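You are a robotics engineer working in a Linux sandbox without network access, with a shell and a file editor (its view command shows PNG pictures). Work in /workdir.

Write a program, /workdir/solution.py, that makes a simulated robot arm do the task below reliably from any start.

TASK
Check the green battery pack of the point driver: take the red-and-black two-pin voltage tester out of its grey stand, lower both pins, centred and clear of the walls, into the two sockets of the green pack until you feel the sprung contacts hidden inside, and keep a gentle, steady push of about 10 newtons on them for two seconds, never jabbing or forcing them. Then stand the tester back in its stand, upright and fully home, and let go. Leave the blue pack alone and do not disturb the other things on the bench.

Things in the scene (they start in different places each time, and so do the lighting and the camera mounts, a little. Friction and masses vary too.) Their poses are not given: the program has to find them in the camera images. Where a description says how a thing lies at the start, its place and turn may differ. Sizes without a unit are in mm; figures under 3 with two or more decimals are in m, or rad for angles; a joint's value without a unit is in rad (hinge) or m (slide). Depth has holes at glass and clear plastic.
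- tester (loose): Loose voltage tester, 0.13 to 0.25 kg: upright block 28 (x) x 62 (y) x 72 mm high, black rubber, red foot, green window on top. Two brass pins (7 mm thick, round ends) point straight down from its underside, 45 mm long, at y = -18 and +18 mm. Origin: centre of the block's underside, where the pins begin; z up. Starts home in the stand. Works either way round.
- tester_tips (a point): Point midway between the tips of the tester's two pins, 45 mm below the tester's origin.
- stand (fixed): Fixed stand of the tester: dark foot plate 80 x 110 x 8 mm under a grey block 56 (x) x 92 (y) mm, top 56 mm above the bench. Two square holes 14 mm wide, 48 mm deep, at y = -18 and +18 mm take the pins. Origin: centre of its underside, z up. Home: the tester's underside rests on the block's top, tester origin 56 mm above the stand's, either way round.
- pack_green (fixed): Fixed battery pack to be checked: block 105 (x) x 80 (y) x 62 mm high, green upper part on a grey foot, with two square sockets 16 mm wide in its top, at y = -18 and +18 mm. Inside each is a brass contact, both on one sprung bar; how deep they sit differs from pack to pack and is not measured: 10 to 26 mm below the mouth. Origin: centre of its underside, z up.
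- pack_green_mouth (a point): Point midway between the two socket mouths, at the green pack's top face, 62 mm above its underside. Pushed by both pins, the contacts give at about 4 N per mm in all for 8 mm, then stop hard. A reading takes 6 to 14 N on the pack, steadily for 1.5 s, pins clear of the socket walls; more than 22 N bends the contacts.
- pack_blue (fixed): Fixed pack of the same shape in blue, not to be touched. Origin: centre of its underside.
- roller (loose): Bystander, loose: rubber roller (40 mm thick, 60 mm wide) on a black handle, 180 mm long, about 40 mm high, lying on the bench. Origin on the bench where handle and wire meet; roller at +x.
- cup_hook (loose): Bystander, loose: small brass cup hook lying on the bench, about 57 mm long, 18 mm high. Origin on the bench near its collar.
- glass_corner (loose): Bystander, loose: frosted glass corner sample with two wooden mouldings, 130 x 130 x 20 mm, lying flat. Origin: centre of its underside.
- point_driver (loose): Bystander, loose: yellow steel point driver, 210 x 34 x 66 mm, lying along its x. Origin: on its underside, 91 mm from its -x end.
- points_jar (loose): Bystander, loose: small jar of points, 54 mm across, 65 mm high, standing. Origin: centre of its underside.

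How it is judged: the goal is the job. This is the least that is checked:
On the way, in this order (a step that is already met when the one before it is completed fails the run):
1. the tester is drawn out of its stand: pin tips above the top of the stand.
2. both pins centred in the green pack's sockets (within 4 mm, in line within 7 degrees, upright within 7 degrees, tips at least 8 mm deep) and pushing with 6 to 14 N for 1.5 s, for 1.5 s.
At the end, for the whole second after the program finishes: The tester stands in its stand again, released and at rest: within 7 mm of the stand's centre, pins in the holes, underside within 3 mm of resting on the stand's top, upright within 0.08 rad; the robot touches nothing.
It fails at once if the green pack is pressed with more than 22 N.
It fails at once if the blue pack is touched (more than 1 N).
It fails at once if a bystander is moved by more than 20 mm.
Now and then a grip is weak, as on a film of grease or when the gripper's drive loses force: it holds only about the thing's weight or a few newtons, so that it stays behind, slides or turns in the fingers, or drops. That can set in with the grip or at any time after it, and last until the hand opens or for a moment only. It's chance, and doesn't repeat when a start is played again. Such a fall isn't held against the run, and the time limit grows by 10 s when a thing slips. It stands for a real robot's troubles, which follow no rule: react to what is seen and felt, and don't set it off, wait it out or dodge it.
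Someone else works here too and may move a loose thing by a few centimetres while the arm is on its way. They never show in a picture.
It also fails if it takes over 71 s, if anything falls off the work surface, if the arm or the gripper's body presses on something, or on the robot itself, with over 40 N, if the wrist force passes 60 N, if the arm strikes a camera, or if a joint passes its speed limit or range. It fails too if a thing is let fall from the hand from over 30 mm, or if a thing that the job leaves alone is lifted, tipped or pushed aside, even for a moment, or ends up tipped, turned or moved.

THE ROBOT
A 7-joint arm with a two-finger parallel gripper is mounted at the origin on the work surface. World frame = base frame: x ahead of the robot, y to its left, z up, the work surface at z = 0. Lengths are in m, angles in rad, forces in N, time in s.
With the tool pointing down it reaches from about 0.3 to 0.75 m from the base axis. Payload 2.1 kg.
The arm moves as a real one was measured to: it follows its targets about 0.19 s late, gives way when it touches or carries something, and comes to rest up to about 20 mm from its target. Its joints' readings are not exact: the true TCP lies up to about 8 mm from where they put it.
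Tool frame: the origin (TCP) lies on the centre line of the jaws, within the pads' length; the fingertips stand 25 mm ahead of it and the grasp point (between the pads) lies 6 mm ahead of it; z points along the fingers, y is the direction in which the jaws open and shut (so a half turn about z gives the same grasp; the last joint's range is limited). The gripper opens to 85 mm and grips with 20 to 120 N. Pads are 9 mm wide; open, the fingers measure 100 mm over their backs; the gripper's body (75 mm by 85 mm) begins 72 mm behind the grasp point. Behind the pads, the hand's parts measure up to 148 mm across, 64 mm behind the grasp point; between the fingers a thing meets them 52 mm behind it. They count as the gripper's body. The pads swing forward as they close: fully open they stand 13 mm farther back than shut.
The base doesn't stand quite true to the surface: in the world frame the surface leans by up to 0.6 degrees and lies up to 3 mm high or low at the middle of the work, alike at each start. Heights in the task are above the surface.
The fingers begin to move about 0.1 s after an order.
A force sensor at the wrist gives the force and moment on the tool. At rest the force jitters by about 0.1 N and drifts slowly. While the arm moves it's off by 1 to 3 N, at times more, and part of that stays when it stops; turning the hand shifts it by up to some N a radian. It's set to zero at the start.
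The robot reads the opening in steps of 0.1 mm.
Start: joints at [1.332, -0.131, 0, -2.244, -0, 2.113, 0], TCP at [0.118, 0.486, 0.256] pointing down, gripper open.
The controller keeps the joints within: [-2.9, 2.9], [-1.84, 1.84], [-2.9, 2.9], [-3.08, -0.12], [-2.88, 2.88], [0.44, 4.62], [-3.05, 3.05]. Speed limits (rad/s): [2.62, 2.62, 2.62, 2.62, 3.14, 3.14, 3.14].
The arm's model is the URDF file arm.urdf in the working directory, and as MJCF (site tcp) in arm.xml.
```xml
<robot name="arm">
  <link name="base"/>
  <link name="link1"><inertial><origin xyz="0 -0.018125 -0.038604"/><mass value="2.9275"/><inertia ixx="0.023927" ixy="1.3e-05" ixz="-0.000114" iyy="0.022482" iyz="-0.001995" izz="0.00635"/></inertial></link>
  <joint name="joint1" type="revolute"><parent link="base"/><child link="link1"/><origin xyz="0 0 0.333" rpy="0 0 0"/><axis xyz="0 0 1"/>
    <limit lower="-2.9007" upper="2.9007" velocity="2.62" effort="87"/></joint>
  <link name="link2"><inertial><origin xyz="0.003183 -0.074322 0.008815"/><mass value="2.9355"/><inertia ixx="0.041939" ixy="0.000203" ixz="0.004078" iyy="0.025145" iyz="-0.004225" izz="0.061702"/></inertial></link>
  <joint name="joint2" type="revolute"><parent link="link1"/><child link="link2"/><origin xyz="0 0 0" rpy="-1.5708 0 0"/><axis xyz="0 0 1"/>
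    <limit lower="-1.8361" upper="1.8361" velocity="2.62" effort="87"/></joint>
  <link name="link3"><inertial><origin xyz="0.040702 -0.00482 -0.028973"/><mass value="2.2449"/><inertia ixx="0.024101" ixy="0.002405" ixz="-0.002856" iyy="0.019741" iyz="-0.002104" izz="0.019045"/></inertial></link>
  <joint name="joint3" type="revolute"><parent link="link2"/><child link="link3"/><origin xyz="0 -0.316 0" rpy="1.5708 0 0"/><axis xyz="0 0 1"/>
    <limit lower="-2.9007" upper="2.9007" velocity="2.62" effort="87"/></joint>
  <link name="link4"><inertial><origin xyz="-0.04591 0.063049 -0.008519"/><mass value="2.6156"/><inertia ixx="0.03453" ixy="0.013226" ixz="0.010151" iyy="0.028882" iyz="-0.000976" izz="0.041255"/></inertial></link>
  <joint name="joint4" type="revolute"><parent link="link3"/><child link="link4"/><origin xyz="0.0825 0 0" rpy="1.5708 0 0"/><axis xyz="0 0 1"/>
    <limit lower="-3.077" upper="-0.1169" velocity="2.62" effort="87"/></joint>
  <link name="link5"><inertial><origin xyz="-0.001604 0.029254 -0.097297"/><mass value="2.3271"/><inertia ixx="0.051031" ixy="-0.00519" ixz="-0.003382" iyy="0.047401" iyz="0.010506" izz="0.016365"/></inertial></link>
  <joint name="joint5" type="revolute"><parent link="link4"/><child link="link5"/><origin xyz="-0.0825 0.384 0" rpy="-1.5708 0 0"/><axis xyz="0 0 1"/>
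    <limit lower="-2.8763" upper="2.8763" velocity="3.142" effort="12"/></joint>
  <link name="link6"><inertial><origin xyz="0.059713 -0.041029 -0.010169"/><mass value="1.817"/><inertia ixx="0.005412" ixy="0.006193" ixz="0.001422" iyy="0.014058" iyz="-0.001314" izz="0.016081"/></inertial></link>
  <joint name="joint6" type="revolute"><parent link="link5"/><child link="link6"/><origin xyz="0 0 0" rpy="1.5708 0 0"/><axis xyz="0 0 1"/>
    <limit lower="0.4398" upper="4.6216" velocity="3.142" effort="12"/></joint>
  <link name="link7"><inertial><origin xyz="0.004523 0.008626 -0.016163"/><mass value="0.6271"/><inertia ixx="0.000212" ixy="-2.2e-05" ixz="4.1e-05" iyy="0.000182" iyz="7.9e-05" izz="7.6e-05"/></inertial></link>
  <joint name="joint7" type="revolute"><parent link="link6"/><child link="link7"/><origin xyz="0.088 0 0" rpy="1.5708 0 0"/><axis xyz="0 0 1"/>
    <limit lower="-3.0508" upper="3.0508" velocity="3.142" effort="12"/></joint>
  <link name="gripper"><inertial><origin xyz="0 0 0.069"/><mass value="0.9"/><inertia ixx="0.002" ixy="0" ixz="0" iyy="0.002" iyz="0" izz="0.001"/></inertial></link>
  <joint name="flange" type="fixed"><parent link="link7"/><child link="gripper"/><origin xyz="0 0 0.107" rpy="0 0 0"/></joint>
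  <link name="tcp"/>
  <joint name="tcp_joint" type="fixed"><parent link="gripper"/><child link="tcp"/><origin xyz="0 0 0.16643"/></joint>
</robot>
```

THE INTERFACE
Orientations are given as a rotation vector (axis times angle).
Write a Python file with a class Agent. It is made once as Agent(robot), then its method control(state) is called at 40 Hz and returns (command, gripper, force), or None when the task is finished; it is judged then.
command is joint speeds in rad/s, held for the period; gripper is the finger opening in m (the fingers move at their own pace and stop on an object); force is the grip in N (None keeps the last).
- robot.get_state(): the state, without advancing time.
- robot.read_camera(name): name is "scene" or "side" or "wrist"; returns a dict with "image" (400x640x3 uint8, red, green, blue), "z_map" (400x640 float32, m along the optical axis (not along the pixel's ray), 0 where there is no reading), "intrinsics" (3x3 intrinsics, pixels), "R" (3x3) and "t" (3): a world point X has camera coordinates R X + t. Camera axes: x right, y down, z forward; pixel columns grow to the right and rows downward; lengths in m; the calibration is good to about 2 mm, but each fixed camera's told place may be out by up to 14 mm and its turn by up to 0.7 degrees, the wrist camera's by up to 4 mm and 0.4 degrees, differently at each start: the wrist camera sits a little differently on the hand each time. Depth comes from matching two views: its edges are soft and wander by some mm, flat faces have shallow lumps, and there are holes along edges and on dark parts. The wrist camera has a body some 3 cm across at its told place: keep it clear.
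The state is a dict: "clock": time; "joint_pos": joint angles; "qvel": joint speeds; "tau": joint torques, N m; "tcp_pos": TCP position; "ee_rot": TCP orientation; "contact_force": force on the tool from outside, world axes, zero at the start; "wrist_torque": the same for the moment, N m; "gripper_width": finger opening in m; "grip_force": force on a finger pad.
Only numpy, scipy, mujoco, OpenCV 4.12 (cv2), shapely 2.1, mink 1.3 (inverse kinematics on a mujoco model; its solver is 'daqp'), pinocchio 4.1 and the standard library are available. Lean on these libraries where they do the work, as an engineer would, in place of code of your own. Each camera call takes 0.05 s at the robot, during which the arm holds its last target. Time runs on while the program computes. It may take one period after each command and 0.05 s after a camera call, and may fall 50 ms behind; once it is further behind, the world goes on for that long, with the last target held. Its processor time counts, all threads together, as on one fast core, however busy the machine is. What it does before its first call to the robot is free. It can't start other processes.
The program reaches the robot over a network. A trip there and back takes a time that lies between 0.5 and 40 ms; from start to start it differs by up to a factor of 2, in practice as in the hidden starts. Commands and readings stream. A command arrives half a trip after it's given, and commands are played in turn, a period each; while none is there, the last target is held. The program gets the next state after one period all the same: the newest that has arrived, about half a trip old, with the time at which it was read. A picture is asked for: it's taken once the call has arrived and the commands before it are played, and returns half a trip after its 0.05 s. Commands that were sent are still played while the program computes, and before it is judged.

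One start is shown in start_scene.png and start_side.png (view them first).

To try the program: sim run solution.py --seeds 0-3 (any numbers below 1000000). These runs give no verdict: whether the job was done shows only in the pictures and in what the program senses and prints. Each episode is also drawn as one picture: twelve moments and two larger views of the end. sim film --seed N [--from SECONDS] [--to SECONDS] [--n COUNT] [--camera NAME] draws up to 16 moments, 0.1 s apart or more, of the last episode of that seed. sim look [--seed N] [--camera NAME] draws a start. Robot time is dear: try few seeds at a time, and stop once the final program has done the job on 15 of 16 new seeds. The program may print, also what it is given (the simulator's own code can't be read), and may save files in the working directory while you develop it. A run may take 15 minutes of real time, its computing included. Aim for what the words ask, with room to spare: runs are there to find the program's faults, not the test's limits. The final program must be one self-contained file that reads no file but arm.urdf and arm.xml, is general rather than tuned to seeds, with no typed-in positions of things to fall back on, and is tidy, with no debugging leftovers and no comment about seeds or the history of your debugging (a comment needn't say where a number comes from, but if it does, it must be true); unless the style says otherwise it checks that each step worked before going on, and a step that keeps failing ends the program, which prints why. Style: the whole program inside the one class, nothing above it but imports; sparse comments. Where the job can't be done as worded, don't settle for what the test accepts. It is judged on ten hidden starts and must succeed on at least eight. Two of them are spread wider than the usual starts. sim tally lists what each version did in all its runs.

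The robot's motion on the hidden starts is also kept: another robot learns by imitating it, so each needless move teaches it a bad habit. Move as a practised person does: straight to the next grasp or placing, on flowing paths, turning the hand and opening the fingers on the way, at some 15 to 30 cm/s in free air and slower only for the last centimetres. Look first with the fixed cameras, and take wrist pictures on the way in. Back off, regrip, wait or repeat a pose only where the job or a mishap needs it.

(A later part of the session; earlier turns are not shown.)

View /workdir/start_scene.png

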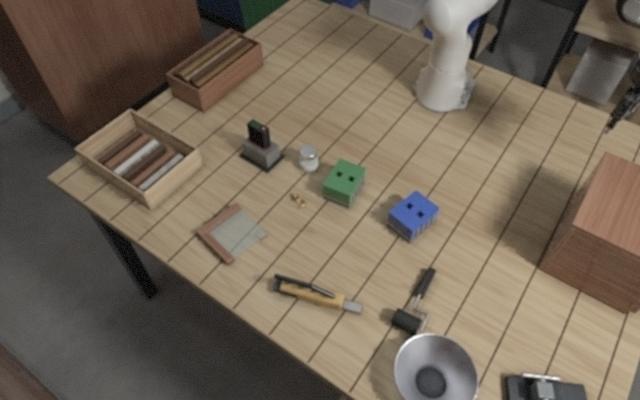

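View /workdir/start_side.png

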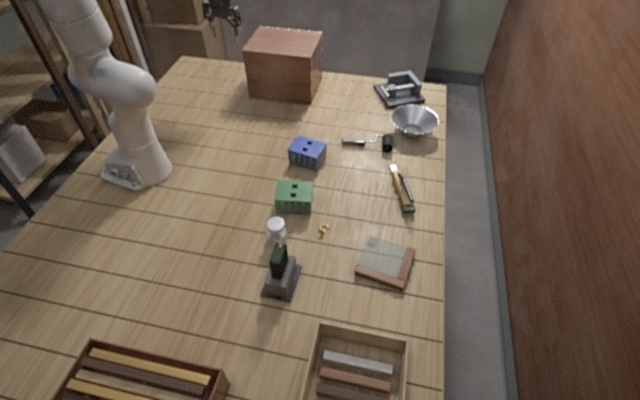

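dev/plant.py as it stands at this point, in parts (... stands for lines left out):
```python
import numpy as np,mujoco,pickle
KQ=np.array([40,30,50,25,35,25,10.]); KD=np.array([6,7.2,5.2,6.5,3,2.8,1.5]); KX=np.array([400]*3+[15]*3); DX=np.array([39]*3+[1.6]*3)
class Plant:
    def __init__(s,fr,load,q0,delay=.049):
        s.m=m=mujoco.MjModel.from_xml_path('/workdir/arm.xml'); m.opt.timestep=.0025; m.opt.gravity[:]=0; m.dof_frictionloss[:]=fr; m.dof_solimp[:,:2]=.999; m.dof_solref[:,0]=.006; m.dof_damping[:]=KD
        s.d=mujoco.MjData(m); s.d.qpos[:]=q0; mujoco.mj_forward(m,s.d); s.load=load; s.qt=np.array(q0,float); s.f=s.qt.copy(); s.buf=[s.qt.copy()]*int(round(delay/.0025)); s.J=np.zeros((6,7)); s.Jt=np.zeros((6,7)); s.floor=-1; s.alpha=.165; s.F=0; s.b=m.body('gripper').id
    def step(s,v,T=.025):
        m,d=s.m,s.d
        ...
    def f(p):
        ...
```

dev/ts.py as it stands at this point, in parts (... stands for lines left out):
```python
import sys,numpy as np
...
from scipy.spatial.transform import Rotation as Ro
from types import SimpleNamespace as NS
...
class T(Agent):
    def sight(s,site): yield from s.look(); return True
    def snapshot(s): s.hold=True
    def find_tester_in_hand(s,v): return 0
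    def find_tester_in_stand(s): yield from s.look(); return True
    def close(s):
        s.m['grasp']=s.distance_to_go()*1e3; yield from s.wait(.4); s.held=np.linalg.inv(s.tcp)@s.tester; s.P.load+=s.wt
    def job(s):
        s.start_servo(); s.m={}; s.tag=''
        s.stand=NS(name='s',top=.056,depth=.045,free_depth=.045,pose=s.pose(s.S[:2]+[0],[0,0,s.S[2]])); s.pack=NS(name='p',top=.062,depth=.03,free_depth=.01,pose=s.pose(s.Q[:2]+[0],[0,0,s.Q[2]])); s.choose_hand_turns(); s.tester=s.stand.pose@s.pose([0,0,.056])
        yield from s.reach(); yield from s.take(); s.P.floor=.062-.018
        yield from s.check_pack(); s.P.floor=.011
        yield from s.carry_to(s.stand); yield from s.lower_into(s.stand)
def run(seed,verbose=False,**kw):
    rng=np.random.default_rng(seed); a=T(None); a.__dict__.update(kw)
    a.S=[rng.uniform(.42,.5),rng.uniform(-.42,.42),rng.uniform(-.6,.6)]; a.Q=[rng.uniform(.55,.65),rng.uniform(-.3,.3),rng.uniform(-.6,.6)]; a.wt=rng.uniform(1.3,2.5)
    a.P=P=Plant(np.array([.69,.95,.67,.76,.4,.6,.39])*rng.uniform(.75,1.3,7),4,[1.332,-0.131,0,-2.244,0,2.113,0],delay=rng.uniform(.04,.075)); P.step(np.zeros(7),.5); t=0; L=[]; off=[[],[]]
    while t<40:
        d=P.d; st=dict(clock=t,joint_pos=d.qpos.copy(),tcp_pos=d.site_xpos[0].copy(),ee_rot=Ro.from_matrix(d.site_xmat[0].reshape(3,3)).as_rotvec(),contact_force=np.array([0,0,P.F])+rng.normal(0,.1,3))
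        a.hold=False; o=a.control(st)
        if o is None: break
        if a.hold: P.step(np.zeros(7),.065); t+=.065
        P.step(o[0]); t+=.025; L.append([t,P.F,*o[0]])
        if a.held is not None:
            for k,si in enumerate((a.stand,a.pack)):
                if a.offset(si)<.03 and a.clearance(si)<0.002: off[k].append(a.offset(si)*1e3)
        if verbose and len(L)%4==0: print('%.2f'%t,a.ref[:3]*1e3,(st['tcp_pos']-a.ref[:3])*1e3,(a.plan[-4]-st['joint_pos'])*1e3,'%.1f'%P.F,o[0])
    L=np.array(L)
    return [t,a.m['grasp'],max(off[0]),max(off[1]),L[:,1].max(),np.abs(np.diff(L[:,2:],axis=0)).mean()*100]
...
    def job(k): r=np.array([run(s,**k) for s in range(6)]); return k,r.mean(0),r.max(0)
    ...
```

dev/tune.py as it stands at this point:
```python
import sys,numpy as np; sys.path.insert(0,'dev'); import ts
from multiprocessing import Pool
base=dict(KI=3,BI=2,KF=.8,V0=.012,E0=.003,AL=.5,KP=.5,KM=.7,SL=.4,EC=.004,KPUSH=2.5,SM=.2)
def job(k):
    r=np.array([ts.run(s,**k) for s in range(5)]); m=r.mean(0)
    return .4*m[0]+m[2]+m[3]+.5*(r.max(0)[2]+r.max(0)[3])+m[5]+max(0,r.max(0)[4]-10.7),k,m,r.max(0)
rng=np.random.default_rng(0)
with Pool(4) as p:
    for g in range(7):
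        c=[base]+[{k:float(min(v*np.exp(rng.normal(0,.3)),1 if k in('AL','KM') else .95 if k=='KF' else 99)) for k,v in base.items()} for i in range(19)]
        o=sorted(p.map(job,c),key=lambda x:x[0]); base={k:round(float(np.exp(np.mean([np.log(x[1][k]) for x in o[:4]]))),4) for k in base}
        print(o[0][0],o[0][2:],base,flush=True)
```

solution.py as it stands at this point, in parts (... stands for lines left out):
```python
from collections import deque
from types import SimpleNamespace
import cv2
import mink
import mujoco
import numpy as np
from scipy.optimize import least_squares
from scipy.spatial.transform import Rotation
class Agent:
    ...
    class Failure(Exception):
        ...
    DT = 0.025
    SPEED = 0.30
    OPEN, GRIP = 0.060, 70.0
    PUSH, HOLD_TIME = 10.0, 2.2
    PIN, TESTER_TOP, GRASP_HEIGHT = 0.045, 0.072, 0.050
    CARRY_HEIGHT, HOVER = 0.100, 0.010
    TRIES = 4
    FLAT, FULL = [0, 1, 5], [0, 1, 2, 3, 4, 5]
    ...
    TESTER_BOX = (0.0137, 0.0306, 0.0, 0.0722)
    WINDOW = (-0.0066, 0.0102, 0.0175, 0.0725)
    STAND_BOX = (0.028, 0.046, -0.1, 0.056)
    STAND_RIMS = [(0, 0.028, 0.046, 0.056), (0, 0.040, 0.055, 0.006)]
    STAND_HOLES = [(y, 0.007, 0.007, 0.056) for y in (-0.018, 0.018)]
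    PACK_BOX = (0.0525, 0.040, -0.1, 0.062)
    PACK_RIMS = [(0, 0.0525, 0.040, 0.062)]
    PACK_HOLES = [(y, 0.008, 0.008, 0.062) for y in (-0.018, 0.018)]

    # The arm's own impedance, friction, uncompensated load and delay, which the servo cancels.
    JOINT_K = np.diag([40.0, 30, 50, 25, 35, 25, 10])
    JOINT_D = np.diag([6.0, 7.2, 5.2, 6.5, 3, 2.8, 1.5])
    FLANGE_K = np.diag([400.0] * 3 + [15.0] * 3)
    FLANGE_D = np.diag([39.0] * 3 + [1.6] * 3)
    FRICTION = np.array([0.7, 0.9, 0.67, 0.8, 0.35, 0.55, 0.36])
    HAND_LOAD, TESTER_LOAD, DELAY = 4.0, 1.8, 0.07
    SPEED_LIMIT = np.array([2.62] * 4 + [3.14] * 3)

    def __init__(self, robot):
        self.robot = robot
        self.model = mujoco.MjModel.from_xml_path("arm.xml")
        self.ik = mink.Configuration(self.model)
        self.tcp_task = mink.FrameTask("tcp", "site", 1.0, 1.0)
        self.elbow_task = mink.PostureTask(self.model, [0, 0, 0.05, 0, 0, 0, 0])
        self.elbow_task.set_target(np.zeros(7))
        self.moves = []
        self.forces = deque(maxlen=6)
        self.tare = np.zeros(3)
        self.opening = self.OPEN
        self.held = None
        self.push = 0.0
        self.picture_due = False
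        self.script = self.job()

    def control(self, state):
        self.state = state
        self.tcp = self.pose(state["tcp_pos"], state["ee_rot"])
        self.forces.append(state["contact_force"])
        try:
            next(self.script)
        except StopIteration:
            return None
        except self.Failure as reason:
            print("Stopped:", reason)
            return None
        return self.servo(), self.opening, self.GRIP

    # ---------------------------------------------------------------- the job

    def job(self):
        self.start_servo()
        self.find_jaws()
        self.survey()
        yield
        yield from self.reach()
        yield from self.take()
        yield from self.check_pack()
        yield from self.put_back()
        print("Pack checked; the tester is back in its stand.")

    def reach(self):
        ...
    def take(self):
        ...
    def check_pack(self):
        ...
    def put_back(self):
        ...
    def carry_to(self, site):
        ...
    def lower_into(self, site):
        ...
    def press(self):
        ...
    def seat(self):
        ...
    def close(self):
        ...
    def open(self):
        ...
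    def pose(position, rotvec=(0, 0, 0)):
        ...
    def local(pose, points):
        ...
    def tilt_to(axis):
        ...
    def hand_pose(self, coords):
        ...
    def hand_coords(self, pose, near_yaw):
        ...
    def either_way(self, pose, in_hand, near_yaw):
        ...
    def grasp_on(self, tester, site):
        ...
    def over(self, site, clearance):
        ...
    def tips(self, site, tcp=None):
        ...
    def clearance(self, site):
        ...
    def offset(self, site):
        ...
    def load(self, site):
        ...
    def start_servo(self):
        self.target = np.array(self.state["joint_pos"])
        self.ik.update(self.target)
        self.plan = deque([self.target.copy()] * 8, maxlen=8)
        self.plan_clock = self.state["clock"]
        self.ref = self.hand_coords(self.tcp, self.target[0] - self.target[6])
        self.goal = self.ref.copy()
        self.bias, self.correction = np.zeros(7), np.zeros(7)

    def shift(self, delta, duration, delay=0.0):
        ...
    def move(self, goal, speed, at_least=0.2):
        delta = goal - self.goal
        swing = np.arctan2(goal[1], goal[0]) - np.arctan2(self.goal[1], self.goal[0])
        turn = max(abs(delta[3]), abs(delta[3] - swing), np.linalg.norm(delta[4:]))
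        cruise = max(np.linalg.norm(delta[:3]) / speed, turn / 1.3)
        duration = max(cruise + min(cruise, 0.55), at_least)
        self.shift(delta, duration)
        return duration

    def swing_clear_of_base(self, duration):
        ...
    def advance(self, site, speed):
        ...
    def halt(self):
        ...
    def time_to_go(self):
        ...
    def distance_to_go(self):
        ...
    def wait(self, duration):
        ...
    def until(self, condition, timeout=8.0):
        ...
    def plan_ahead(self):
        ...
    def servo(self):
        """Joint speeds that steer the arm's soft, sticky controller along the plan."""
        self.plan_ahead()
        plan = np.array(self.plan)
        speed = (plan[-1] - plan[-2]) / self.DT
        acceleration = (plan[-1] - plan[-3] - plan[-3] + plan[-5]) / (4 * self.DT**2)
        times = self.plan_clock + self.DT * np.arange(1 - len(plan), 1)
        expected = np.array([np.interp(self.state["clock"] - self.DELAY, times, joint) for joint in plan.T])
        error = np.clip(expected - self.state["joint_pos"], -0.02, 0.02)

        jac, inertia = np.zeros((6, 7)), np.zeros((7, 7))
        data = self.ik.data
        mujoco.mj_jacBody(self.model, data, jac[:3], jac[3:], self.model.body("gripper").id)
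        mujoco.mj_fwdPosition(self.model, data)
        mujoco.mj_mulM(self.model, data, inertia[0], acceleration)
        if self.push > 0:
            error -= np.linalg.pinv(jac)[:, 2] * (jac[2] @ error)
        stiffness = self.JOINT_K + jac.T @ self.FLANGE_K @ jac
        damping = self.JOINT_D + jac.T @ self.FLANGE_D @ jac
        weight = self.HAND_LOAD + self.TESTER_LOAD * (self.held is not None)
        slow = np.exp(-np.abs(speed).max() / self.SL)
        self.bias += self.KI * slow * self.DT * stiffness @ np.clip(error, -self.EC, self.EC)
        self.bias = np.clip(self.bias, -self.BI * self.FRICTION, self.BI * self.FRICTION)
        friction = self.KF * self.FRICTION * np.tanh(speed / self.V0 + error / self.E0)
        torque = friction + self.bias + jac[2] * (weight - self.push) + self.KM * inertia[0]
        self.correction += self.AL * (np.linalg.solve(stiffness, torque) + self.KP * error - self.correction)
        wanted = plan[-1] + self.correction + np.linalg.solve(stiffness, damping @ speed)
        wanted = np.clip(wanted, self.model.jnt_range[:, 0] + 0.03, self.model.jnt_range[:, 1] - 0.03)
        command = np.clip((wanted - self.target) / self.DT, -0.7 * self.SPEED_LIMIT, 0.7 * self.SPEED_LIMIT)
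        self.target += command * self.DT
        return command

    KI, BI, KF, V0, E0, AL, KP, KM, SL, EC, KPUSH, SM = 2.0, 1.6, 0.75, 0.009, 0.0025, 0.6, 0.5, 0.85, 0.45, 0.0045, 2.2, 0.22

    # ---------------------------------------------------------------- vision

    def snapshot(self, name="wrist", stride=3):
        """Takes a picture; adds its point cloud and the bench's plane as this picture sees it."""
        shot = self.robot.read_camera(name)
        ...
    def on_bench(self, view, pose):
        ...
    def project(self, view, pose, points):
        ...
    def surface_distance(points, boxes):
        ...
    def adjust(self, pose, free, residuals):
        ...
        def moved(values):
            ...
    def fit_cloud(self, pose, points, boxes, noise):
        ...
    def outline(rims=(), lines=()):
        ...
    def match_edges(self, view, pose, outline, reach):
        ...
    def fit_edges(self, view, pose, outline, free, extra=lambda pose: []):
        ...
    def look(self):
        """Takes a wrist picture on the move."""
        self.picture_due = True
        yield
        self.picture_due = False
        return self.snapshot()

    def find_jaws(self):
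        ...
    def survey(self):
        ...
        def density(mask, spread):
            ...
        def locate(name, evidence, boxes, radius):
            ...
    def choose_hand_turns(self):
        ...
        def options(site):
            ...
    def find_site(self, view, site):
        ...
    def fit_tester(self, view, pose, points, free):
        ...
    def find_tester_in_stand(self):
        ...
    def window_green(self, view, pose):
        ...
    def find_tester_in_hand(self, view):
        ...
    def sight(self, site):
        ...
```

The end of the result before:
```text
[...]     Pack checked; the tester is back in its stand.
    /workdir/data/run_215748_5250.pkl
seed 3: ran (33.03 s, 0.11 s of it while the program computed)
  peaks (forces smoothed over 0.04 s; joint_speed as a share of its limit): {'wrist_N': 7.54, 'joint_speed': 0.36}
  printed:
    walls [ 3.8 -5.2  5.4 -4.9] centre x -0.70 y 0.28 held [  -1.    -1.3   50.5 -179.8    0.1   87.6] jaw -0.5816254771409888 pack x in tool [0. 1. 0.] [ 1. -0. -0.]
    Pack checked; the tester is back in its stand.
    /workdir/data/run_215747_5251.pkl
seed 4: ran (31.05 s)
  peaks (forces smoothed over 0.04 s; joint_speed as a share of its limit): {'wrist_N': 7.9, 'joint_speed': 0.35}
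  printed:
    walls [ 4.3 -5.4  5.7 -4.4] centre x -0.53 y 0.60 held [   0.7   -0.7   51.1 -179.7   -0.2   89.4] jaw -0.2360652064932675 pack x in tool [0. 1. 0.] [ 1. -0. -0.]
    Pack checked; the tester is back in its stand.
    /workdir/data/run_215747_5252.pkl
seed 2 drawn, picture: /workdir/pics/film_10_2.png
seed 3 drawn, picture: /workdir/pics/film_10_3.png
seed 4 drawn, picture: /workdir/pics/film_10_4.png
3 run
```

```bash
cd /workdir; export OMP_NUM_THREADS=1 OPENBLAS_NUM_THREADS=1; python - <<'E'
s=open('dev/plant.py').read()
s=s.replace("KD=np.array([6,7.2,5.2,6.5,3,2.8,1.5])","KD=np.array([5.5,7.3,4.3,6.2,2,2.5,1.4])").replace("[39]*3+[1.6]*3","[38]*3+[1.86]*3").replace("s.alpha=.165","s.alpha=.1")
open('dev/plant.py','w').write(s)
s=open('solution.py').read()
s=s.replace("[6.0, 7.2, 5.2, 6.5, 3, 2.8, 1.5]","[5.5, 7.3, 4.3, 6.2, 2.0, 2.5, 1.4]").replace("[39.0] * 3 + [1.6] * 3","[38.0] * 3 + [1.9] * 3").replace("[0.7, 0.9, 0.67, 0.8, 0.35, 0.55, 0.36]","[0.74, 0.9, 0.76, 0.76, 0.6, 0.7, 0.39]").replace("4.0, 1.8, 0.07","4.2, 1.9, 0.08")
s=s.replace('''        self.state = state
        self.tcp = self.pose(state["tcp_pos"], state["ee_rot"])
        self.forces.append(state["contact_force"])
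        try:''','''        self.observe(state)
        try:''')
s=s.replace('''    # ---------------------------------------------------------------- the job
''','''    def observe(self, state):
        self.state = state
        self.tcp = self.pose(state["tcp_pos"], state["ee_rot"])
        self.forces.append(state["contact_force"])

    # ---------------------------------------------------------------- the job
''')
s=s.replace('''        self.picture_due = False
        return self.snapshot()''','''        self.picture_due = False
        view = self.snapshot()
        self.observe(self.robot.get_state())
        return view''')
s=s.replace('''        self.survey()
        yield
''','''        self.survey()
        yield
        yield
''')
s=s.replace('''        expected = np.array([np.interp(self.state["clock"] - self.DELAY, times, joint) for joint in plan.T])
        error = np.clip(expected - self.state["joint_pos"], -0.02, 0.02)
''','''        moments = self.state["clock"] - self.DELAY + self.DT * np.array([-1, 0, 1])
        before, expected, after = np.array([np.interp(moments, times, joint) for joint in plan.T]).T
        error = np.clip(expected - self.state["joint_pos"], -0.02, 0.02)
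        speed_error = (after - before) / (2 * self.DT) - self.state["qvel"]
''')
s=s.replace("+ self.KP * error - self.correction)","+ self.KP * error + self.KV * speed_error - self.correction)")
s=s.replace("KPUSH, SM = ","KPUSH, SM, KV = ").replace("2.2, 0.22","2.2, 0.22, 0.05")
open('solution.py','w').write(s)
s=open('dev/ts.py').read()
s=s.replace("def snapshot(s): s.hold=True","def snapshot(s): s.hold()")
s=s.replace("s.m['grasp']=s.distance_to_go()*1e3;","yield from s.until(lambda: s.time_to_go()<.2); yield from s.until(lambda: s.distance_to_go()<.004); s.m['grasp']=s.distance_to_go()*1e3;")
s=s.replace("s.start_servo(); s.m={}","s.start_servo(); s.jaw_centre=0; s.m={}")
a=s.index("    a.P=P="); b=s.index("        if a.held is not None")
s=s[:a]+'''    a.P=P=Plant(np.array([.74,.9,.76,.76,.75,.76,.39])*rng.uniform(.8,1.2,7),4.2,[1.332,-0.131,0,-2.244,0,2.113,0],delay=rng.uniform(.04,.08)); P.step(np.zeros(7),.5); L=[]; off=[[],[]]; d=P.d; er=[]
    def gs(): return dict(clock=d.time-.5,joint_pos=d.qpos.copy(),qvel=d.qvel+rng.normal(0,.002,7),tcp_pos=d.site_xpos[0].copy(),ee_rot=Ro.from_matrix(d.site_xmat[0].reshape(3,3)).as_rotvec(),contact_force=np.array([0,0,P.F])+rng.normal(0,.1,3))
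    a.robot=NS(get_state=gs); a.hold=lambda:P.step(np.zeros(7),.065); t=0; vel=[]
    while t<40:
        st=gs(); o=a.control(st)
        if o is None: break
        P.step(o[0]); t=d.time-.5; L.append([t,P.F,*o[0]]); vel.append([t,*d.qvel])
        if a.time_to_go()<.1 and a.push==0 and P.F==0: er.append(a.distance_to_go()*1e3)
'''+s[b:]
s=s.replace("return [t,a.m['grasp']","return [t,np.percentile(er,90)")
open('dev/ts.py','w').write(s)
s=open('dev/tune.py').read()
s=s.replace("base=dict(KI=3,BI=2,KF=.8,V0=.012,E0=.003,AL=.5,KP=.5,KM=.7,SL=.4,EC=.004,KPUSH=2.5,SM=.2)","base=dict(KI=2,BI=1.6,KF=.75,V0=.009,E0=.003,AL=.6,KP=.4,KM=.85,SL=.45,EC=.0045,KV=.05,DELAY=.085)").replace(".4*m[0]+",".4*m[0]+.7*m[1]+").replace("+m[5]+","+.7*m[5]+").replace("range(5)","range(6)")
open('dev/tune.py','w').write(s)
E
python dev/ts.py "[dict(KV=0),dict(KV=.03),dict(KV=.06),dict(KV=.1),dict(KV=.06,KP=.2),dict(KV=.06,KM=1.),dict(KV=.06,DELAY=.1),dict(KV=.06,AL=1)]"; python dev/tune.py
```

```text
{'KV': 0} [19.01  2.84  4.4   2.45 11.81  1.38] [20.81  4.39  5.24  2.69 15.8   1.57]
{'KV': 0.03} [18.92  2.65  4.    2.33 11.13  1.5 ] [20.37  4.26  4.63  2.62 13.81  1.67]
{'KV': 0.06} [18.67  2.68  3.91  2.29 10.69  1.68] [19.77  3.74  4.44  2.58 12.14  1.81]
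{'KV': 0.1} [19.03  2.24  4.78  2.24 11.44  1.96] [20.25  3.    5.56  2.6  16.38  2.09]
{'KV': 0.06, 'KP': 0.2} [19.35  2.72  4.7   2.41 11.08  1.61] [20.79  4.3   5.99  3.1  13.7   1.68]
{'KV': 0.06, 'KM': 1.0} [18.87  2.49  4.53  2.28 11.19  1.66] [20.32  3.41  5.12  2.67 15.39  1.8 ]
{'KV': 0.06, 'DELAY': 0.1} [19.2   2.81  4.1   2.31 11.26  1.61] [20.94  4.78  5.09  2.65 14.76  1.75]
{'KV': 0.06, 'AL': 1} [18.8   2.44  4.76  2.17 12.05  2.47] [19.77  3.82  5.53  2.53 17.25  2.59]
19.301565820465804 (array([18.05,  3.81,  2.81,  2.19, 10.14,  1.74]), array([19.05,  4.25,  3.39,  2.8 , 10.8 ,  1.85])) {'KI': 1.763, 'BI': 1.3771, 'KF': 0.6648, 'V0': 0.0117, 'E0': 0.0027, 'AL': 0.4728, 'KP': 0.4271, 'KM': 1.0, 'SL': 0.4283, 'EC': 0.0045, 'KV': 0.0456, 'DELAY': 0.0959}
18.301009332283044 (array([18.24,  3.13,  2.43,  2.48, 10.15,  1.56]), array([19.82,  3.51,  2.86,  2.76, 10.24,  1.72])) {'KI': 1.5588, 'BI': 1.7304, 'KF': 0.7989, 'V0': 0.0111, 'E0': 0.0025, 'AL': 0.3939, 'KP': 0.4543, 'KM': 0.9415, 'SL': 0.4244, 'EC': 0.0039, 'KV': 0.0464, 'DELAY': 0.0889}
18.416670343677254 (array([17.75,  3.98,  2.57,  2.08, 10.1 ,  1.81]), array([18.72,  4.5 ,  2.91,  2.33, 10.27,  1.91])) {'KI': 1.6493, 'BI': 2.1108, 'KF': 0.95, 'V0': 0.0102, 'E0': 0.0024, 'AL': 0.4584, 'KP': 0.4556, 'KM': 0.9102, 'SL': 0.3563, 'EC': 0.0035, 'KV': 0.0451, 'DELAY': 0.0692}
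18.568316037645523 (array([18.05,  3.83,  2.64,  2.33, 10.22,  1.4 ]), array([20.04,  4.22,  2.98,  2.45, 10.33,  1.55])) {'KI': 1.5562, 'BI': 2.4502, 'KF': 0.9436, 'V0': 0.01, 'E0': 0.0021, 'AL': 0.4767, 'KP': 0.4429, 'KM': 0.8972, 'SL': 0.4494, 'EC': 0.0034, 'KV': 0.0468, 'DELAY': 0.0682}
18.4794004411433 (array([18.31,  3.14,  2.88,  2.15, 10.12,  1.32]), array([20.3 ,  4.07,  3.29,  2.71, 10.29,  1.48])) {'KI': 1.3203, 'BI': 1.9141, 'KF': 0.915, 'V0': 0.0097, 'E0': 0.0026, 'AL': 0.4372, 'KP': 0.3868, 'KM': 0.9259, 'SL': 0.5951, 'EC': 0.0029, 'KV': 0.0446, 'DELAY': 0.0876}
18.42426308586338 (array([18.4 ,  3.12,  2.7 ,  2.29, 10.21,  1.47]), array([20.32,  3.73,  3.11,  2.6 , 10.31,  1.62])) {'KI': 1.2281, 'BI': 2.1735, 'KF': 0.9325, 'V0': 0.0096, 'E0': 0.0025, 'AL': 0.3471, 'KP': 0.348, 'KM': 0.8863, 'SL': 0.551, 'EC': 0.0029, 'KV': 0.0455, 'DELAY': 0.0936}
18.441860651429028 (array([18.07,  3.66,  2.65,  2.22, 10.19,  1.46]), array([19.92,  4.14,  3.16,  2.37, 10.28,  1.61])) {'KI': 1.1515, 'BI': 2.4807, 'KF': 0.9244, 'V0': 0.0088, 'E0': 0.0024, 'AL': 0.3756, 'KP': 0.339, 'KM': 0.9439, 'SL': 0.7022, 'EC': 0.0029, 'KV': 0.0514, 'DELAY': 0.092}
```

```bash
cd /workdir; export OMP_NUM_THREADS=1 OPENBLAS_NUM_THREADS=1; python - <<'E'
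s=open('solution.py').read()
s=s.replace("speed = (plan[-1] - plan[-2]) / self.DT","speed = (plan[-1] - plan[-3]) / (2 * self.DT)")
s=s.replace("(plan[-1] - plan[-3] - plan[-3] + plan[-5]) / (4 * self.DT**2)","(plan[-1] - 2 * plan[-2] + plan[-3]) / self.DT**2")
s=s.replace(" + self.KM * inertia[0]\n","\n")
s=s.replace("wanted = plan[-1] + self.correction + np.linalg.solve(stiffness, damping @ speed)","wanted = plan[-2] + self.correction + np.linalg.solve(stiffness, damping @ speed + self.KM * inertia[0])")
s=s.replace("np.tanh(speed / self.V0","np.tanh((speed + self.LD * acceleration) / self.V0").replace("SM, KV = ","SM, KV, LD = ").replace("0.22, 0.05","0.3, 0.05, 0.03")
s=s.replace("duration = max(cruise + min(cruise, 0.55), at_least)","duration = max(cruise + min(cruise, 0.55), at_least, np.sqrt(10 * np.linalg.norm(delta[:3])))")
s=s.replace("* 8, maxlen=8","* 10, maxlen=10")
open('solution.py','w').write(s)
s=open('dev/tune.py').read()
s=s.replace("base=dict(KI=2,BI=1.6,KF=.75,V0=.009,E0=.003,AL=.6,KP=.4,KM=.85,SL=.45,EC=.0045,KV=.05,DELAY=.085)","base=dict(KI=1.6,BI=2,KF=.9,V0=.009,E0=.0025,AL=.5,KP=.4,KM=1,SL=.5,EC=.0035,KV=.05,DELAY=.11,LD=.03)").replace("range(7)","range(5)")
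open('dev/tune.py','w').write(s)
E
python dev/tune.py;  python -c "
import sys; sys.path.insert(0,'dev'); import ts; print(ts.run(1,True,KI=1.6,BI=2,KF=.9,V0=.009,E0=.0025,AL=.5,KP=.4,KM=1,SL=.5,EC=.0035,KV=.05,DELAY=.11,LD=.03))" | cut -c1-110 | awk '$1<8.5 || $1>13'
```

```text
22.19651172823561 (array([19.2 ,  4.48,  4.54,  1.92, 10.  ,  1.59]), array([19.75,  5.45,  5.34,  2.28, 10.04,  1.7 ])) {'KI': 1.5272, 'BI': 2.1057, 'KF': 0.7681, 'V0': 0.0086, 'E0': 0.0026, 'AL': 0.5723, 'KP': 0.4309, 'KM': 0.9349, 'SL': 0.4405, 'EC': 0.0032, 'KV': 0.0561, 'DELAY': 0.0982, 'LD': 0.0301}
23.740997589072464 (array([19.19,  5.43,  4.1 ,  2.26, 10.4 ,  1.05]), array([19.97,  8.33,  4.45,  2.63, 12.32,  1.17])) {'KI': 1.2467, 'BI': 1.769, 'KF': 0.6057, 'V0': 0.0085, 'E0': 0.0022, 'AL': 0.5229, 'KP': 0.5091, 'KM': 0.9833, 'SL': 0.387, 'EC': 0.0032, 'KV': 0.0394, 'DELAY': 0.0834, 'LD': 0.0288}
21.452987540893872 (array([19.25,  4.27,  4.13,  2.15, 10.03,  1.21]), array([19.87,  6.8 ,  4.73,  2.54, 10.15,  1.3 ])) {'KI': 0.9831, 'BI': 1.7754, 'KF': 0.6291, 'V0': 0.0078, 'E0': 0.0024, 'AL': 0.4249, 'KP': 0.4638, 'KM': 0.946, 'SL': 0.2907, 'EC': 0.0033, 'KV': 0.0393, 'DELAY': 0.0713, 'LD': 0.0279}
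21.39728444371572 (array([20.02,  4.46,  3.46,  2.44, 10.06,  1.07]), array([20.77,  4.63,  4.34,  2.9 , 10.09,  1.2 ])) {'KI': 0.9004, 'BI': 1.8796, 'KF': 0.6257, 'V0': 0.007, 'E0': 0.0026, 'AL': 0.4102, 'KP': 0.3522, 'KM': 0.949, 'SL': 0.2256, 'EC': 0.0036, 'KV': 0.0494, 'DELAY': 0.0724, 'LD': 0.0262}
21.40813663207773 (array([19.79,  3.41,  3.82,  2.51, 10.18,  1.08]), array([21.12,  3.68,  4.96,  3.09, 10.3 ,  1.2 ])) {'KI': 1.0713, 'BI': 1.9626, 'KF': 0.6611, 'V0': 0.0078, 'E0': 0.0031, 'AL': 0.4631, 'KP': 0.3848, 'KM': 0.952, 'SL': 0.1944, 'EC': 0.0035, 'KV': 0.0481, 'DELAY': 0.062, 'LD': 0.0269}
Stopped: cannot line the pins up with the s
Stopped: cannot line the pins up with the s
Stopped: cannot line the pins up with the s
0.10 [118.41 483.48 251.13] [-0.67  0.2  -0.  ] [-0.02 -0.    0.   -0.   -0.    0.   -0.01] 0.0 [-0.2  -0.13  
0.20 [122.89 482.11 251.13] [-5.    1.55  0.04] [-2.37 -0.17  0.   -0.3  -0.03  0.08 -1.98] 0.0 [-0.29 -0.07  
0.30 [133.77 478.77 251.13] [-12.8    4.28   0.93] [-8.16  0.64  0.02 -1.5  -0.18  0.42 -8.1 ] 0.0 [-0.42  0.0
0.40 [151.66 473.28 251.13] [-21.36   7.61   2.58] [-15.13   2.49   0.03  -3.23  -0.47   1.07 -13.19] 0.0 [-0.
0.50 [174.9  466.15 251.13] [-28.42  10.18   3.29] [-21.86   3.6    0.05  -3.64  -0.88   1.84 -18.04] 0.0 [-0.
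0.60 [200.27 458.37 251.13] [-32.22  10.86   3.17] [-26.54   6.24   0.06  -0.56  -1.31   2.3  -21.29] 0.0 [-0.
0.70 [225.72 450.56 251.13] [-33.22  10.83   3.14] [-28.     9.14   0.07   2.67  -1.66   2.41 -22.08] 0.0 [-0.
0.80 [251.17 442.75 251.13] [-33.4   11.24   3.33] [-28.22  10.95   0.07   4.41  -1.91   2.   -21.97] 0.0 [-0.
0.90 [276.62 434.94 251.13] [-33.29  11.61   3.31] [-27.85  12.41   0.07   6.41  -2.05   0.9  -21.45] 0.0 [-0.
1.00 [302.07 427.13 251.13] [-33.15  11.87   3.1 ] [-27.31  13.9    0.06   9.09  -2.09  -1.01 -20.82] 0.0 [-0.
1.10 [327.52 419.32 251.13] [-33.01  12.22   2.87] [-26.84  15.52   0.06  12.16  -2.03  -3.73 -20.2 ] 0.0 [-0.
1.20 [352.97 411.52 251.13] [-33.06  12.31   2.74] [-26.35  17.24   0.06  14.93  -1.88  -4.8  -19.6 ] 0.0 [-0.
1.30 [378.42 403.71 251.13] [-33.13  12.28   2.75] [-25.71  19.06   0.06  17.46  -1.64  -5.22 -18.92] 0.0 [-0.
1.40 [403.79 395.93 251.13] [-33.01  12.27   2.84] [-24.93  20.88   0.06  20.04  -1.33  -6.06 -18.11] 0.0 [-0.
1.50 [432.11 387.24 251.13] [-35.91  13.12   2.88] [-33.27  31.07   0.05  33.56  -0.84  -9.07 -23.39] 0.0 [-0.
1.66 [453.74 380.6  249.7 ] [-20.14   8.01   4.27] [-18.81  21.24   0.03  21.46  -0.31  -6.51 -13.49] 0.0 [-0.
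1.76 [459.65 378.79 244.92] [-10.94   4.96   8.02] [-12.15  16.61   0.02  13.11  -0.09  -3.05  -9.13] 0.0 [-0.
1.86 [460.94 378.39 235.69] [-4.24  1.59 13.16] [-5.42 12.83  0.01  3.03  0.    6.51 -4.81] 0.0 [ 0.05  0.17 -
1.96 [460.95 378.39 222.39] [-1.01  0.25 18.74] [-1.36 10.9  -0.   -6.61  0.02 15.49 -2.51] 0.0 [ 0.01  0.15 -
2.06 [460.95 378.39 206.7 ] [ 0.14  0.85 22.7 ] [ -0.96  11.07  -0.   -12.3    0.02  20.19  -2.51] 0.0 [-0.   
2.16 [460.95 378.39 190.62] [ 0.35  1.03 23.63] [ -0.96  11.81  -0.   -13.5    0.02  22.67  -2.51] 0.0 [-0.   
2.26 [460.95 378.39 174.55] [ 0.35  1.02 23.54] [ -0.96  12.54  -0.   -12.54   0.02  22.9   -2.5 ] 0.0 [ 0.   
2.43 [460.95 378.39 150.43] [ 0.46  1.12 20.98] [-0.96 10.43 -0.   -8.54  0.02 16.56 -2.49] 0.0 [-0.    0.25 -
2.53 [460.95 378.39 134.75] [ 0.34  1.02 21.08] [-0.96 11.66 -0.   -8.78  0.02 19.31 -2.49] 0.0 [-0.    0.17  
2.63 [460.95 378.39 121.44] [ 0.58  1.22 19.89] [-0.95 13.45 -0.   -8.45  0.02 19.86 -2.49] 0.0 [-0.    0.1  -
2.73 [460.95 378.39 112.21] [ 0.6   1.23 15.69] [-0.95 12.84 -0.   -6.4   0.02 16.68 -2.48] 0.0 [-0.01  0.04 -
2.83 [460.95 378.39 107.43] [0.37 1.04 9.87] [-0.95  9.72 -0.   -4.11  0.02 11.71 -2.48] 0.0 [ 0.    0.01  0. 
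2.93 [460.95 378.39 106.05] [0.21 0.91 4.8 ] [-0.95  5.77 -0.   -2.57  0.02  6.66 -2.47] 0.0 [-0.    0.04 -0. 
3.03 [460.95 378.39 106.  ] [0.17 0.88 2.29] [-0.95  2.86 -0.   -2.11  0.02  3.68 -2.47] 0.0 [ 0.   -0.    0. 
3.13 [460.95 378.39 106.  ] [0.1  0.81 1.86] [-0.95  2.18 -0.   -2.11  0.02  3.47 -2.46] 0.0 [-0.    0.    0. 
3.23 [460.95 378.39 106.  ] [0.1  0.81 1.86] [-0.95  2.18 -0.   -2.11  0.02  3.47 -2.46] 0.0 [-0.    0.01 -0. 
3.33 [460.95 378.39 106.  ] [0.09 0.81 1.86] [-0.95  2.17 -0.   -2.1   0.02  3.46 -2.42] 0.0 [-0.    0.    0. 
3.43 [460.95 378.39 106.17] [-0.17  0.59  1.24] [-0.95  1.74 -0.   -1.54  0.02  3.46 -2.26] 0.0 [-0.   -0.3  -
3.53 [460.95 378.41 108.1 ] [-0.92 -0.05 -2.27] [-0.95 -0.76 -0.   -0.23  0.02  2.49 -2.14] 0.0 [ 0.   -0.13 -
3.63 [460.95 378.46 113.58] [-0.71  0.09 -6.98] [-0.92 -3.95 -0.    0.84  0.02 -3.15 -2.07] 0.0 [ 0.   -0.2  -
3.73 [460.96 378.54 123.28] [ -0.12   0.49 -12.33] [ -0.85  -7.16  -0.     3.26   0.02 -12.6   -1.89] 0.0 [ 0.
3.83 [460.97 378.69 140.15] [ -0.24   0.26 -20.56] [ -0.7  -14.82  -0.     6.97   0.02 -23.79  -1.53] 0.0 [ 0.
4.00 [460.99 378.89 162.68] [  1.52   1.52 -17.57] [ -0.47  -9.68  -0.     4.97   0.01 -23.2   -0.95] 0.0 [ 0.
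4.10 [461.04 378.92 176.53] [  0.56   0.74 -16.26] [ -0.31  -7.22   0.     7.3    0.01 -19.86  -0.57] 0.0 [-0.
4.20 [461.93 376.63 187.22] [ -1.24   2.27 -14.86] [ -0.69  -7.44   0.     9.35   0.01 -18.68  -0.96] 0.0 [-0.
4.30 [465.03 368.42 193.75] [ -3.74   9.13 -11.26] [ -4.09  -9.12   0.01   5.61   0.02 -15.81  -5.34] 0.0 [-0.
4.40 [471.01 352.45 196.44] [-6.88 18.51 -6.28] [ -9.45 -10.48   0.02  -2.31   0.04  -8.55 -11.98] 0.0 [-0.43 
4.50 [479.65 329.35 196.84] [-9.25 28.26 -1.87] [-15.95 -11.95   0.04 -11.58   0.08  -2.45 -21.37] 0.0 [-0.5  
4.60 [489.87 302.02 196.84] [-11.73  34.27  -0.41] [-22.04 -12.4    0.05 -16.03   0.14   3.88 -29.69] 0.0 [-0.
4.70 [500.36 273.93 196.84] [-12.55  36.23  -0.26] [-25.56 -11.76   0.06 -15.58   0.2    4.9  -34.05] 0.0 [-0.
4.80 [510.86 245.85 196.84] [-12.44  36.72  -0.47] [-26.74 -10.55   0.07 -13.09   0.27   3.22 -35.26] 0.0 [-0.
4.90 [521.36 217.77 196.84] [-12.48  36.75  -0.79] [-27.28  -9.06   0.07 -10.27   0.33   2.51 -35.74] 0.0 [-0.
5.00 [531.85 189.69 196.84] [-12.52  36.68  -0.95] [-27.51  -7.09   0.07  -7.29   0.4    1.95 -36.01] 0.0 [-0.
5.10 [542.35 161.61 196.84] [-12.57  36.72  -0.87] [-27.77  -4.86   0.07  -4.58   0.46   1.79 -36.28] 0.0 [-0.
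5.20 [552.85 133.53 196.84] [-13.26  36.64  -0.85] [-28.    -0.48   0.07   1.27   0.51   0.19 -36.39] 0.0 [-0.
5.30 [563.34 105.45 196.84] [-13.7   36.72  -0.62] [-28.11   4.31   0.07   7.48   0.57  -2.97 -36.39] 0.0 [-0.
5.40 [573.84  77.37 196.84] [-13.46  37.02  -0.46] [-28.13   7.17   0.07  11.42   0.62  -5.87 -36.32] 0.0 [-0.
5.50 [584.34  49.29 196.84] [-13.44  37.24  -0.55] [-27.98   9.08   0.07  14.36   0.66  -6.72 -36.06] 0.0 [-0.
5.60 [594.83  21.2  196.84] [-13.37  37.43  -0.66] [-27.66  11.01   0.06  17.46   0.7   -7.92 -35.65] 0.0 [-0.
5.70 [605.33  -6.88 196.84] [-13.29  37.58  -0.58] [-27.16  13.28   0.06  20.67   0.74  -9.09 -35.13] 0.0 [-0.
5.80 [615.83 -34.96 196.84] [-13.24  37.69  -0.34] [-26.51  15.83   0.06  23.96   0.77 -10.04 -34.51] 0.0 [-0.
5.90 [626.05 -62.29 196.84] [-12.98  37.04  -0.1 ] [-25.76  18.47   0.06  27.51   0.79 -11.   -33.75] 0.0 [-0.
6.00 [634.68 -85.39 196.84] [-11.32  32.61   0.04] [-23.54  19.65   0.05  29.29   0.81 -11.61 -30.84] 0.0 [-0.
6.16 [ 642.55 -106.43  196.45] [-5.6  16.61  0.61] [-11.82  11.96   0.04  17.79   0.83  -7.63 -14.08] 0.0 [-0.
6.26 [ 644.4  -111.39  192.53] [-2.89  8.28  4.37] [-7.31  9.41  0.02 12.11  0.84 -4.25 -8.27] 0.0 [-0.02 -0.1
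6.36 [ 644.67 -112.13  184.05] [-1.47  2.91  9.91] [-3.71  8.58  0.01  4.76  0.85  3.9  -2.87] 0.0 [ 0.    0.0
6.46 [ 644.67 -112.13  174.92] [-1.28  1.21 12.  ] [-1.72  8.12  0.01 -1.96  0.86 12.63 -1.51] 0.0 [ 0.   -0.0
6.56 [ 644.67 -112.13  169.74] [-0.27  0.83  8.36] [-1.43  6.31  0.01 -3.31  0.87 10.11 -1.52] 0.0 [ 0.   -0.0
6.73 [ 644.67 -112.13  168.71] [-0.42  0.86  0.92] [-1.43  1.38  0.01 -0.37  0.87  3.48 -1.52] 0.0 [-0.   -0. 
6.83 [ 644.67 -112.13  167.93] [-0.5   0.87  1.39] [-1.43  1.21  0.01 -0.57  0.87  3.92 -1.52] 0.0 [-0.    0.0
6.93 [ 644.67 -112.13  166.01] [-0.16  0.81  3.04] [-1.42  1.86  0.01 -1.42  0.87  4.34 -1.52] 0.0 [-0.    0.0
7.03 [ 644.67 -112.13  163.53] [0.05 0.77 3.81] [-1.42  2.27  0.01 -1.69  0.87  4.3  -1.52] 0.0 [-0.    0.03 -
7.13 [ 644.67 -112.13  161.03] [-0.08  0.76  3.5 ] [-1.37  2.15  0.01 -1.07  0.88  3.76 -1.52] 0.0 [-0.    0.0
7.23 [ 644.67 -112.13  158.53] [-0.1   0.71  3.27] [-1.27  1.94  0.01 -0.77  0.88  3.22 -1.52] 0.0 [ 0.    0.0
7.33 [ 644.67 -112.13  156.05] [-0.07  0.62  3.23] [-1.16  1.87  0.01 -0.81  0.88  3.11 -1.52] 0.0 [ 0.    0.0
7.43 [ 644.67 -112.13  153.76] [-0.04  0.56  3.11] [-1.07  1.91  0.01 -0.86  0.88  3.1  -1.52] 0.0 [ 0.    0.0
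7.53 [ 644.67 -112.13  151.87] [0.01 0.53 2.76] [-1.05  1.82  0.01 -0.86  0.89  2.84 -1.52] 0.0 [-0.    0.02  
7.63 [ 644.67 -112.13  150.38] [0.05 0.51 2.3 ] [-1.01  1.55  0.01 -0.88  0.89  2.56 -1.52] 0.0 [-0.01  0.02  
7.73 [ 644.67 -112.13  149.14] [0.11 0.42 1.98] [-0.89  1.15  0.01 -1.06  0.89  2.3  -1.52] 0.0 [-0.    0.02 -
7.83 [ 644.67 -112.13  147.94] [0.18 0.31 1.91] [-0.76  0.86  0.01 -1.38  0.89  2.29 -1.52] 0.0 [ 0.    0.02 -
7.93 [ 644.67 -112.13  146.74] [0.19 0.3  1.87] [-0.73  0.8   0.01 -1.37  0.89  2.23 -1.52] 0.0 [-0.    0.01  
8.03 [ 644.67 -112.13  145.54] [0.13 0.3  1.81] [-0.73  0.87  0.01 -1.1   0.89  2.06 -1.52] 0.0 [-0.    0.02 -
8.13 [ 644.67 -112.13  144.34] [0.1  0.31 1.79] [-0.73  0.95  0.01 -0.92  0.89  1.96 -1.52] 0.0 [ 0.    0.02  
8.23 [ 644.67 -112.13  143.14] [0.11 0.3  1.8 ] [-0.72  0.93  0.01 -0.98  0.89  1.99 -1.52] 0.0 [-0.    0.02 -
8.33 [ 644.67 -112.13  141.94] [0.15 0.27 1.8 ] [-0.69  0.82  0.01 -1.14  0.89  2.01 -1.52] 0.0 [ 0.    0.01  
8.43 [ 644.67 -112.13  140.74] [0.17 0.22 1.76] [-0.61  0.74  0.01 -1.17  0.89  1.93 -1.51] 0.0 [ 0.    0.02 -
13.09 [ 644.67 -112.13  159.76] [ -1.79   0.22 -18.24] [-0.13 -9.05  0.05  4.81  0.82 -7.29 -0.84] 0.0 [ 0.   
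13.19 [ 644.67 -112.13  174.34] [ -1.69   0.2  -19.73] [ -0.12 -10.03   0.05   6.23   0.8   -9.94  -0.8 ] 0.0 
13.29 [ 644.56 -111.82  186.44] [ -1.45  -0.13 -17.02] [-0.12 -8.71  0.05  6.85  0.79 -9.76 -0.77] 0.0 [ 0.21 
13.39 [ 643.23 -108.26  193.85] [ -0.39  -3.65 -11.63] [ 0.92 -7.03  0.05  4.75  0.77 -5.5   0.79] 0.0 [ 0.21 
13.49 [639.44 -98.13 196.59] [  2.1  -12.39  -5.71] [ 6.06 -7.88  0.04 -3.09  0.76  1.81 11.18] 0.0 [ 0.31 -0.
13.59 [632.74 -80.21 196.84] [  6.7  -23.34  -1.37] [ 13.04 -12.45   0.03 -16.47   0.76   8.46  25.32] 0.0 [ 0
13.69 [623.58 -55.7  196.84] [  9.47 -32.23  -0.07] [ 19.33 -17.44   0.01 -27.82   0.75  18.74  34.85] 0.0 [ 0
13.79 [613.2  -27.94 196.84] [ 12.06 -37.01   0.39] [ 23.72 -20.49   0.   -32.95   0.73  19.98  41.96] 0.0 [ 0
13.89 [602.71   0.14 196.84] [ 13.12 -37.96   0.3 ] [ 25.79 -20.99  -0.   -32.79   0.7   18.82  45.07] 0.0 [ 0
13.99 [592.21  28.22 196.84] [ 13.4  -38.24  -0.11] [ 27.14 -20.31  -0.01 -30.37   0.67  17.65  46.37] 0.0 [ 0
14.09 [581.71  56.31 196.84] [ 13.57 -38.48  -0.46] [ 28.41 -18.98  -0.01 -27.24   0.63  16.16  47.44] 0.0 [ 0
14.19 [571.22  84.39 196.84] [ 13.7  -38.57  -0.59] [ 29.36 -17.11  -0.01 -23.99   0.59  14.87  48.27] 0.0 [ 0
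14.29 [560.72 112.47 196.84] [ 13.82 -38.66  -0.6 ] [ 30.24 -14.96  -0.01 -20.76   0.54  13.84  48.96] 0.0 [ 0
14.39 [550.22 140.55 196.84] [ 13.96 -38.85  -0.65] [ 31.17 -12.74  -0.01 -17.42   0.49  12.71  49.68] 0.0 [ 0
14.49 [539.73 168.63 196.84] [ 14.1  -39.08  -0.75] [ 32.04 -10.55  -0.01 -14.09   0.43  11.66  50.33] 0.0 [ 0
14.59 [529.23 196.71 196.84] [ 14.28 -39.28  -0.85] [ 32.73  -8.33  -0.02 -10.8    0.37  10.59  50.74] 0.0 [ 0
14.69 [518.73 224.79 196.84] [ 14.49 -39.43  -0.9 ] [33.2  -6.04 -0.02 -7.56  0.3   9.6  51.01] 0.0 [ 0.52  0.
14.79 [508.24 252.87 196.84] [ 14.48 -39.61  -0.87] [33.4  -2.74 -0.02 -3.13  0.24  8.15 51.19] 0.0 [ 0.52  0.
14.89 [497.74 280.95 196.84] [ 13.95 -40.03  -0.75] [33.4   2.58 -0.02  3.91  0.17  5.48 50.99] 0.0 [ 0.51  0.
14.99 [487.25 309.03 196.84] [ 14.48 -40.04  -0.56] [33.38  6.04 -0.02  8.75  0.1   1.31 50.77] 0.0 [ 0.49  0.
15.09 [477.29 335.67 196.84] [ 14.35 -38.7   -0.63] [33.09  8.02 -0.01 11.79  0.04  0.04 50.24] 0.0 [ 0.31  0.
15.19 [469.24 357.18 196.84] [ 12.33 -33.26  -0.72] [30.25  8.81 -0.01 12.97 -0.03  0.7  46.21] 0.0 [ 0.19  0.
15.35 [462.47 375.31 196.55] [  6.24 -16.83  -0.24] [16.44  5.24  0.02  7.72 -0.09  1.87 27.05] 0.0 [ 0.05  0.
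15.45 [461.14 378.87 193.44] [ 3.18 -8.94  2.91] [11.05  4.57  0.03  5.09 -0.11  2.91 19.99] 0.0 [ 0.02  0.02 
15.55 [461.02 379.18 185.97] [ 0.72 -4.99  8.13] [ 6.99  5.67  0.04  0.86 -0.11 10.96 14.11] 0.0 [ 0.05  0.13 
15.65 [461.02 379.18 176.09] [ 0.37 -3.49 12.26] [ 4.88  6.65  0.05 -5.03 -0.12 18.52 11.7 ] 0.0 [-0.01  0.03 
15.75 [461.02 379.18 167.72] [ 0.74 -2.49 11.59] [ 3.98  6.56  0.05 -6.96 -0.12 18.69 11.11] 0.0 [-0.   -0.02 
15.85 [461.02 379.18 163.52] [ 0.66 -2.37  6.64] [ 3.75  4.48  0.05 -5.5  -0.12 15.4  10.93] 0.0 [ 0.01  0.   
16.02 [461.02 379.18 162.84] [ 0.53 -2.44  0.43] [ 3.7   0.3   0.05 -2.1  -0.12  7.84 10.79] 0.0 [-0.   -0.01 
16.12 [461.02 379.18 162.84] [ 0.5  -2.3   0.32] [ 3.49  0.26  0.05 -1.8  -0.12  7.07 10.56] 0.0 [ 0.01  0.   
16.22 [461.02 379.18 162.84] [ 0.4  -2.17  0.32] [ 3.22  0.26  0.05 -1.8  -0.12  7.05 10.23] 0.0 [ 0. -0.  0. 
16.32 [461.02 379.18 162.84] [ 0.3  -1.99  0.33] [ 2.87  0.26  0.05 -1.8  -0.13  6.93  9.87] 0.0 [ 0. -0.  0. 
16.42 [461.02 379.18 162.84] [ 0.21 -1.8   0.35] [ 2.53  0.26  0.05 -1.8  -0.13  6.74  9.54] 0.0 [-0.    0.   
16.52 [461.02 379.18 162.84] [ 0.13 -1.64  0.36] [ 2.24  0.26  0.05 -1.8  -0.13  6.59  9.2 ] 0.0 [ 0.    0.   
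16.62 [461.02 379.18 162.84] [ 0.09 -1.53  0.38] [ 2.06  0.26  0.05 -1.8  -0.13  6.44  8.88] 0.0 [ 0.  0. -0. 
16.72 [461.02 379.18 162.84] [ 0.08 -1.44  0.39] [ 1.94  0.26  0.05 -1.8  -0.13  6.24  8.56] 0.0 [0.01 0.   0.
16.82 [461.02 379.18 162.84] [ 0.09 -1.37  0.41] [ 1.85  0.26  0.04 -1.8  -0.13  6.04  8.24] 0.0 [ 0.   -0.   
16.92 [461.02 379.18 162.84] [ 0.07 -1.28  0.42] [ 1.72  0.26  0.04 -1.79 -0.13  5.93  7.97] 0.0 [-0.  0.  0. 
17.02 [461.02 379.18 162.76] [ 0.02 -1.14  0.51] [ 1.49  0.26  0.04 -1.79 -0.14  5.72  7.62] 0.0 [-0.01  0.09 
17.12 [461.02 379.18 161.7 ] [-0.01 -1.04  1.55] [ 1.33  0.54  0.04 -1.83 -0.14  5.8   7.16] 0.0 [-0.    0.06 
17.22 [461.02 379.18 159.4 ] [-0.05 -1.06  3.02] [ 1.31  1.69  0.04 -1.69 -0.14  6.49  6.91] 0.0 [ 0.01  0.   
17.32 [461.02 379.18 156.9 ] [-0.07 -1.06  3.07] [ 1.3   1.66  0.04 -1.58 -0.14  6.34  6.65] 0.0 [ 0.    0.03 
17.42 [461.02 379.18 154.4 ] [-0.01 -0.94  2.77] [ 1.2   0.98  0.04 -1.73 -0.14  5.75  6.32] 0.0 [-0.    0.04 
17.52 [461.02 379.18 151.9 ] [ 0.07 -0.77  2.74] [ 1.06  0.69  0.04 -1.99 -0.14  5.39  6.01] 0.0 [-0.    0.03 
17.62 [461.02 379.18 149.4 ] [ 0.1  -0.65  2.86] [ 0.95  0.85  0.04 -2.04 -0.14  5.23  5.72] 0.0 [-0.    0.04 
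17.72 [461.02 379.18 146.84] [ 0.11 -0.63  3.04] [ 0.93  1.15  0.04 -1.86 -0.15  5.1   5.43] 0.0 [ 0.    0.06 
17.82 [461.02 379.18 143.8 ] [ 0.12 -0.62  3.62] [ 0.93  1.53  0.04 -1.73 -0.15  5.1   5.18] 0.0 [ 0.    0.07 
17.92 [461.02 379.18 139.86] [ 0.15 -0.59  4.72] [ 0.93  2.19  0.04 -1.82 -0.15  5.58  4.9 ] 0.0 [ 0.01  0.09 
18.02 [461.02 379.18 134.9 ] [ 0.17 -0.54  6.06] [ 0.88  3.09  0.04 -2.03 -0.15  6.45  4.69] 0.0 [ 0.    0.1  
18.12 [461.02 379.18 129.05] [ 0.14 -0.5   7.29] [ 0.79  4.1   0.03 -2.19 -0.15  7.57  4.39] 0.0 [-0.    0.07 
18.22 [461.02 379.18 123.24] [ 0.16 -0.46  7.54] [ 0.76  4.8   0.03 -2.21 -0.15  8.07  4.2 ] 0.0 [ 0.01  0.06 
18.32 [461.02 379.18 118.26] [ 0.19 -0.43  6.78] [ 0.76  4.73  0.03 -2.02 -0.16  7.67  4.04] 0.0 [-0.    0.06 
18.42 [461.02 379.18 114.27] [ 0.19 -0.39  5.67] [ 0.7   4.27  0.03 -1.68 -0.16  6.73  3.86] 0.0 [-0.    0.05 
18.52 [461.02 379.18 111.27] [ 0.15 -0.36  4.42] [ 0.62  3.54  0.03 -1.32 -0.16  5.58  3.61] 0.0 [-0.    0.04 
18.62 [461.02 379.18 109.15] [ 0.2  -0.32  3.27] [ 0.62  2.64  0.03 -1.23 -0.16  4.52  3.44] 0.0 [ 0.    0.03 
18.72 [461.02 379.18 107.68] [ 0.34 -0.2   2.45] [ 0.62  1.69  0.03 -1.62 -0.16  3.78  3.28] 0.0 [-0.    0.03 
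18.82 [461.02 379.18 106.45] [ 0.48 -0.07  2.1 ] [ 0.6   0.99  0.03 -2.12 -0.16  3.47  3.13] 0.0 [-0.    0.02 
18.92 [461.02 379.18 105.25] [ 0.5  -0.01  2.02] [ 0.55  0.78  0.03 -2.19 -0.16  3.23  3.  ] 0.0 [-0.    0.02 
19.02 [461.02 379.18 104.05] [ 0.37 -0.05  1.92] [ 0.46  0.92  0.03 -1.71 -0.17  2.94  2.8 ] 0.0 [-0.    0.03 
19.12 [461.02 379.18 102.85] [ 0.28 -0.1   1.88] [ 0.43  1.1   0.03 -1.29 -0.17  2.72  2.65] 0.0 [ 0.    0.03 
[19.19500000000085, np.float64(4.20561065392492), np.float64(2.762878624242937), np.float64(2.498637093214665)
```

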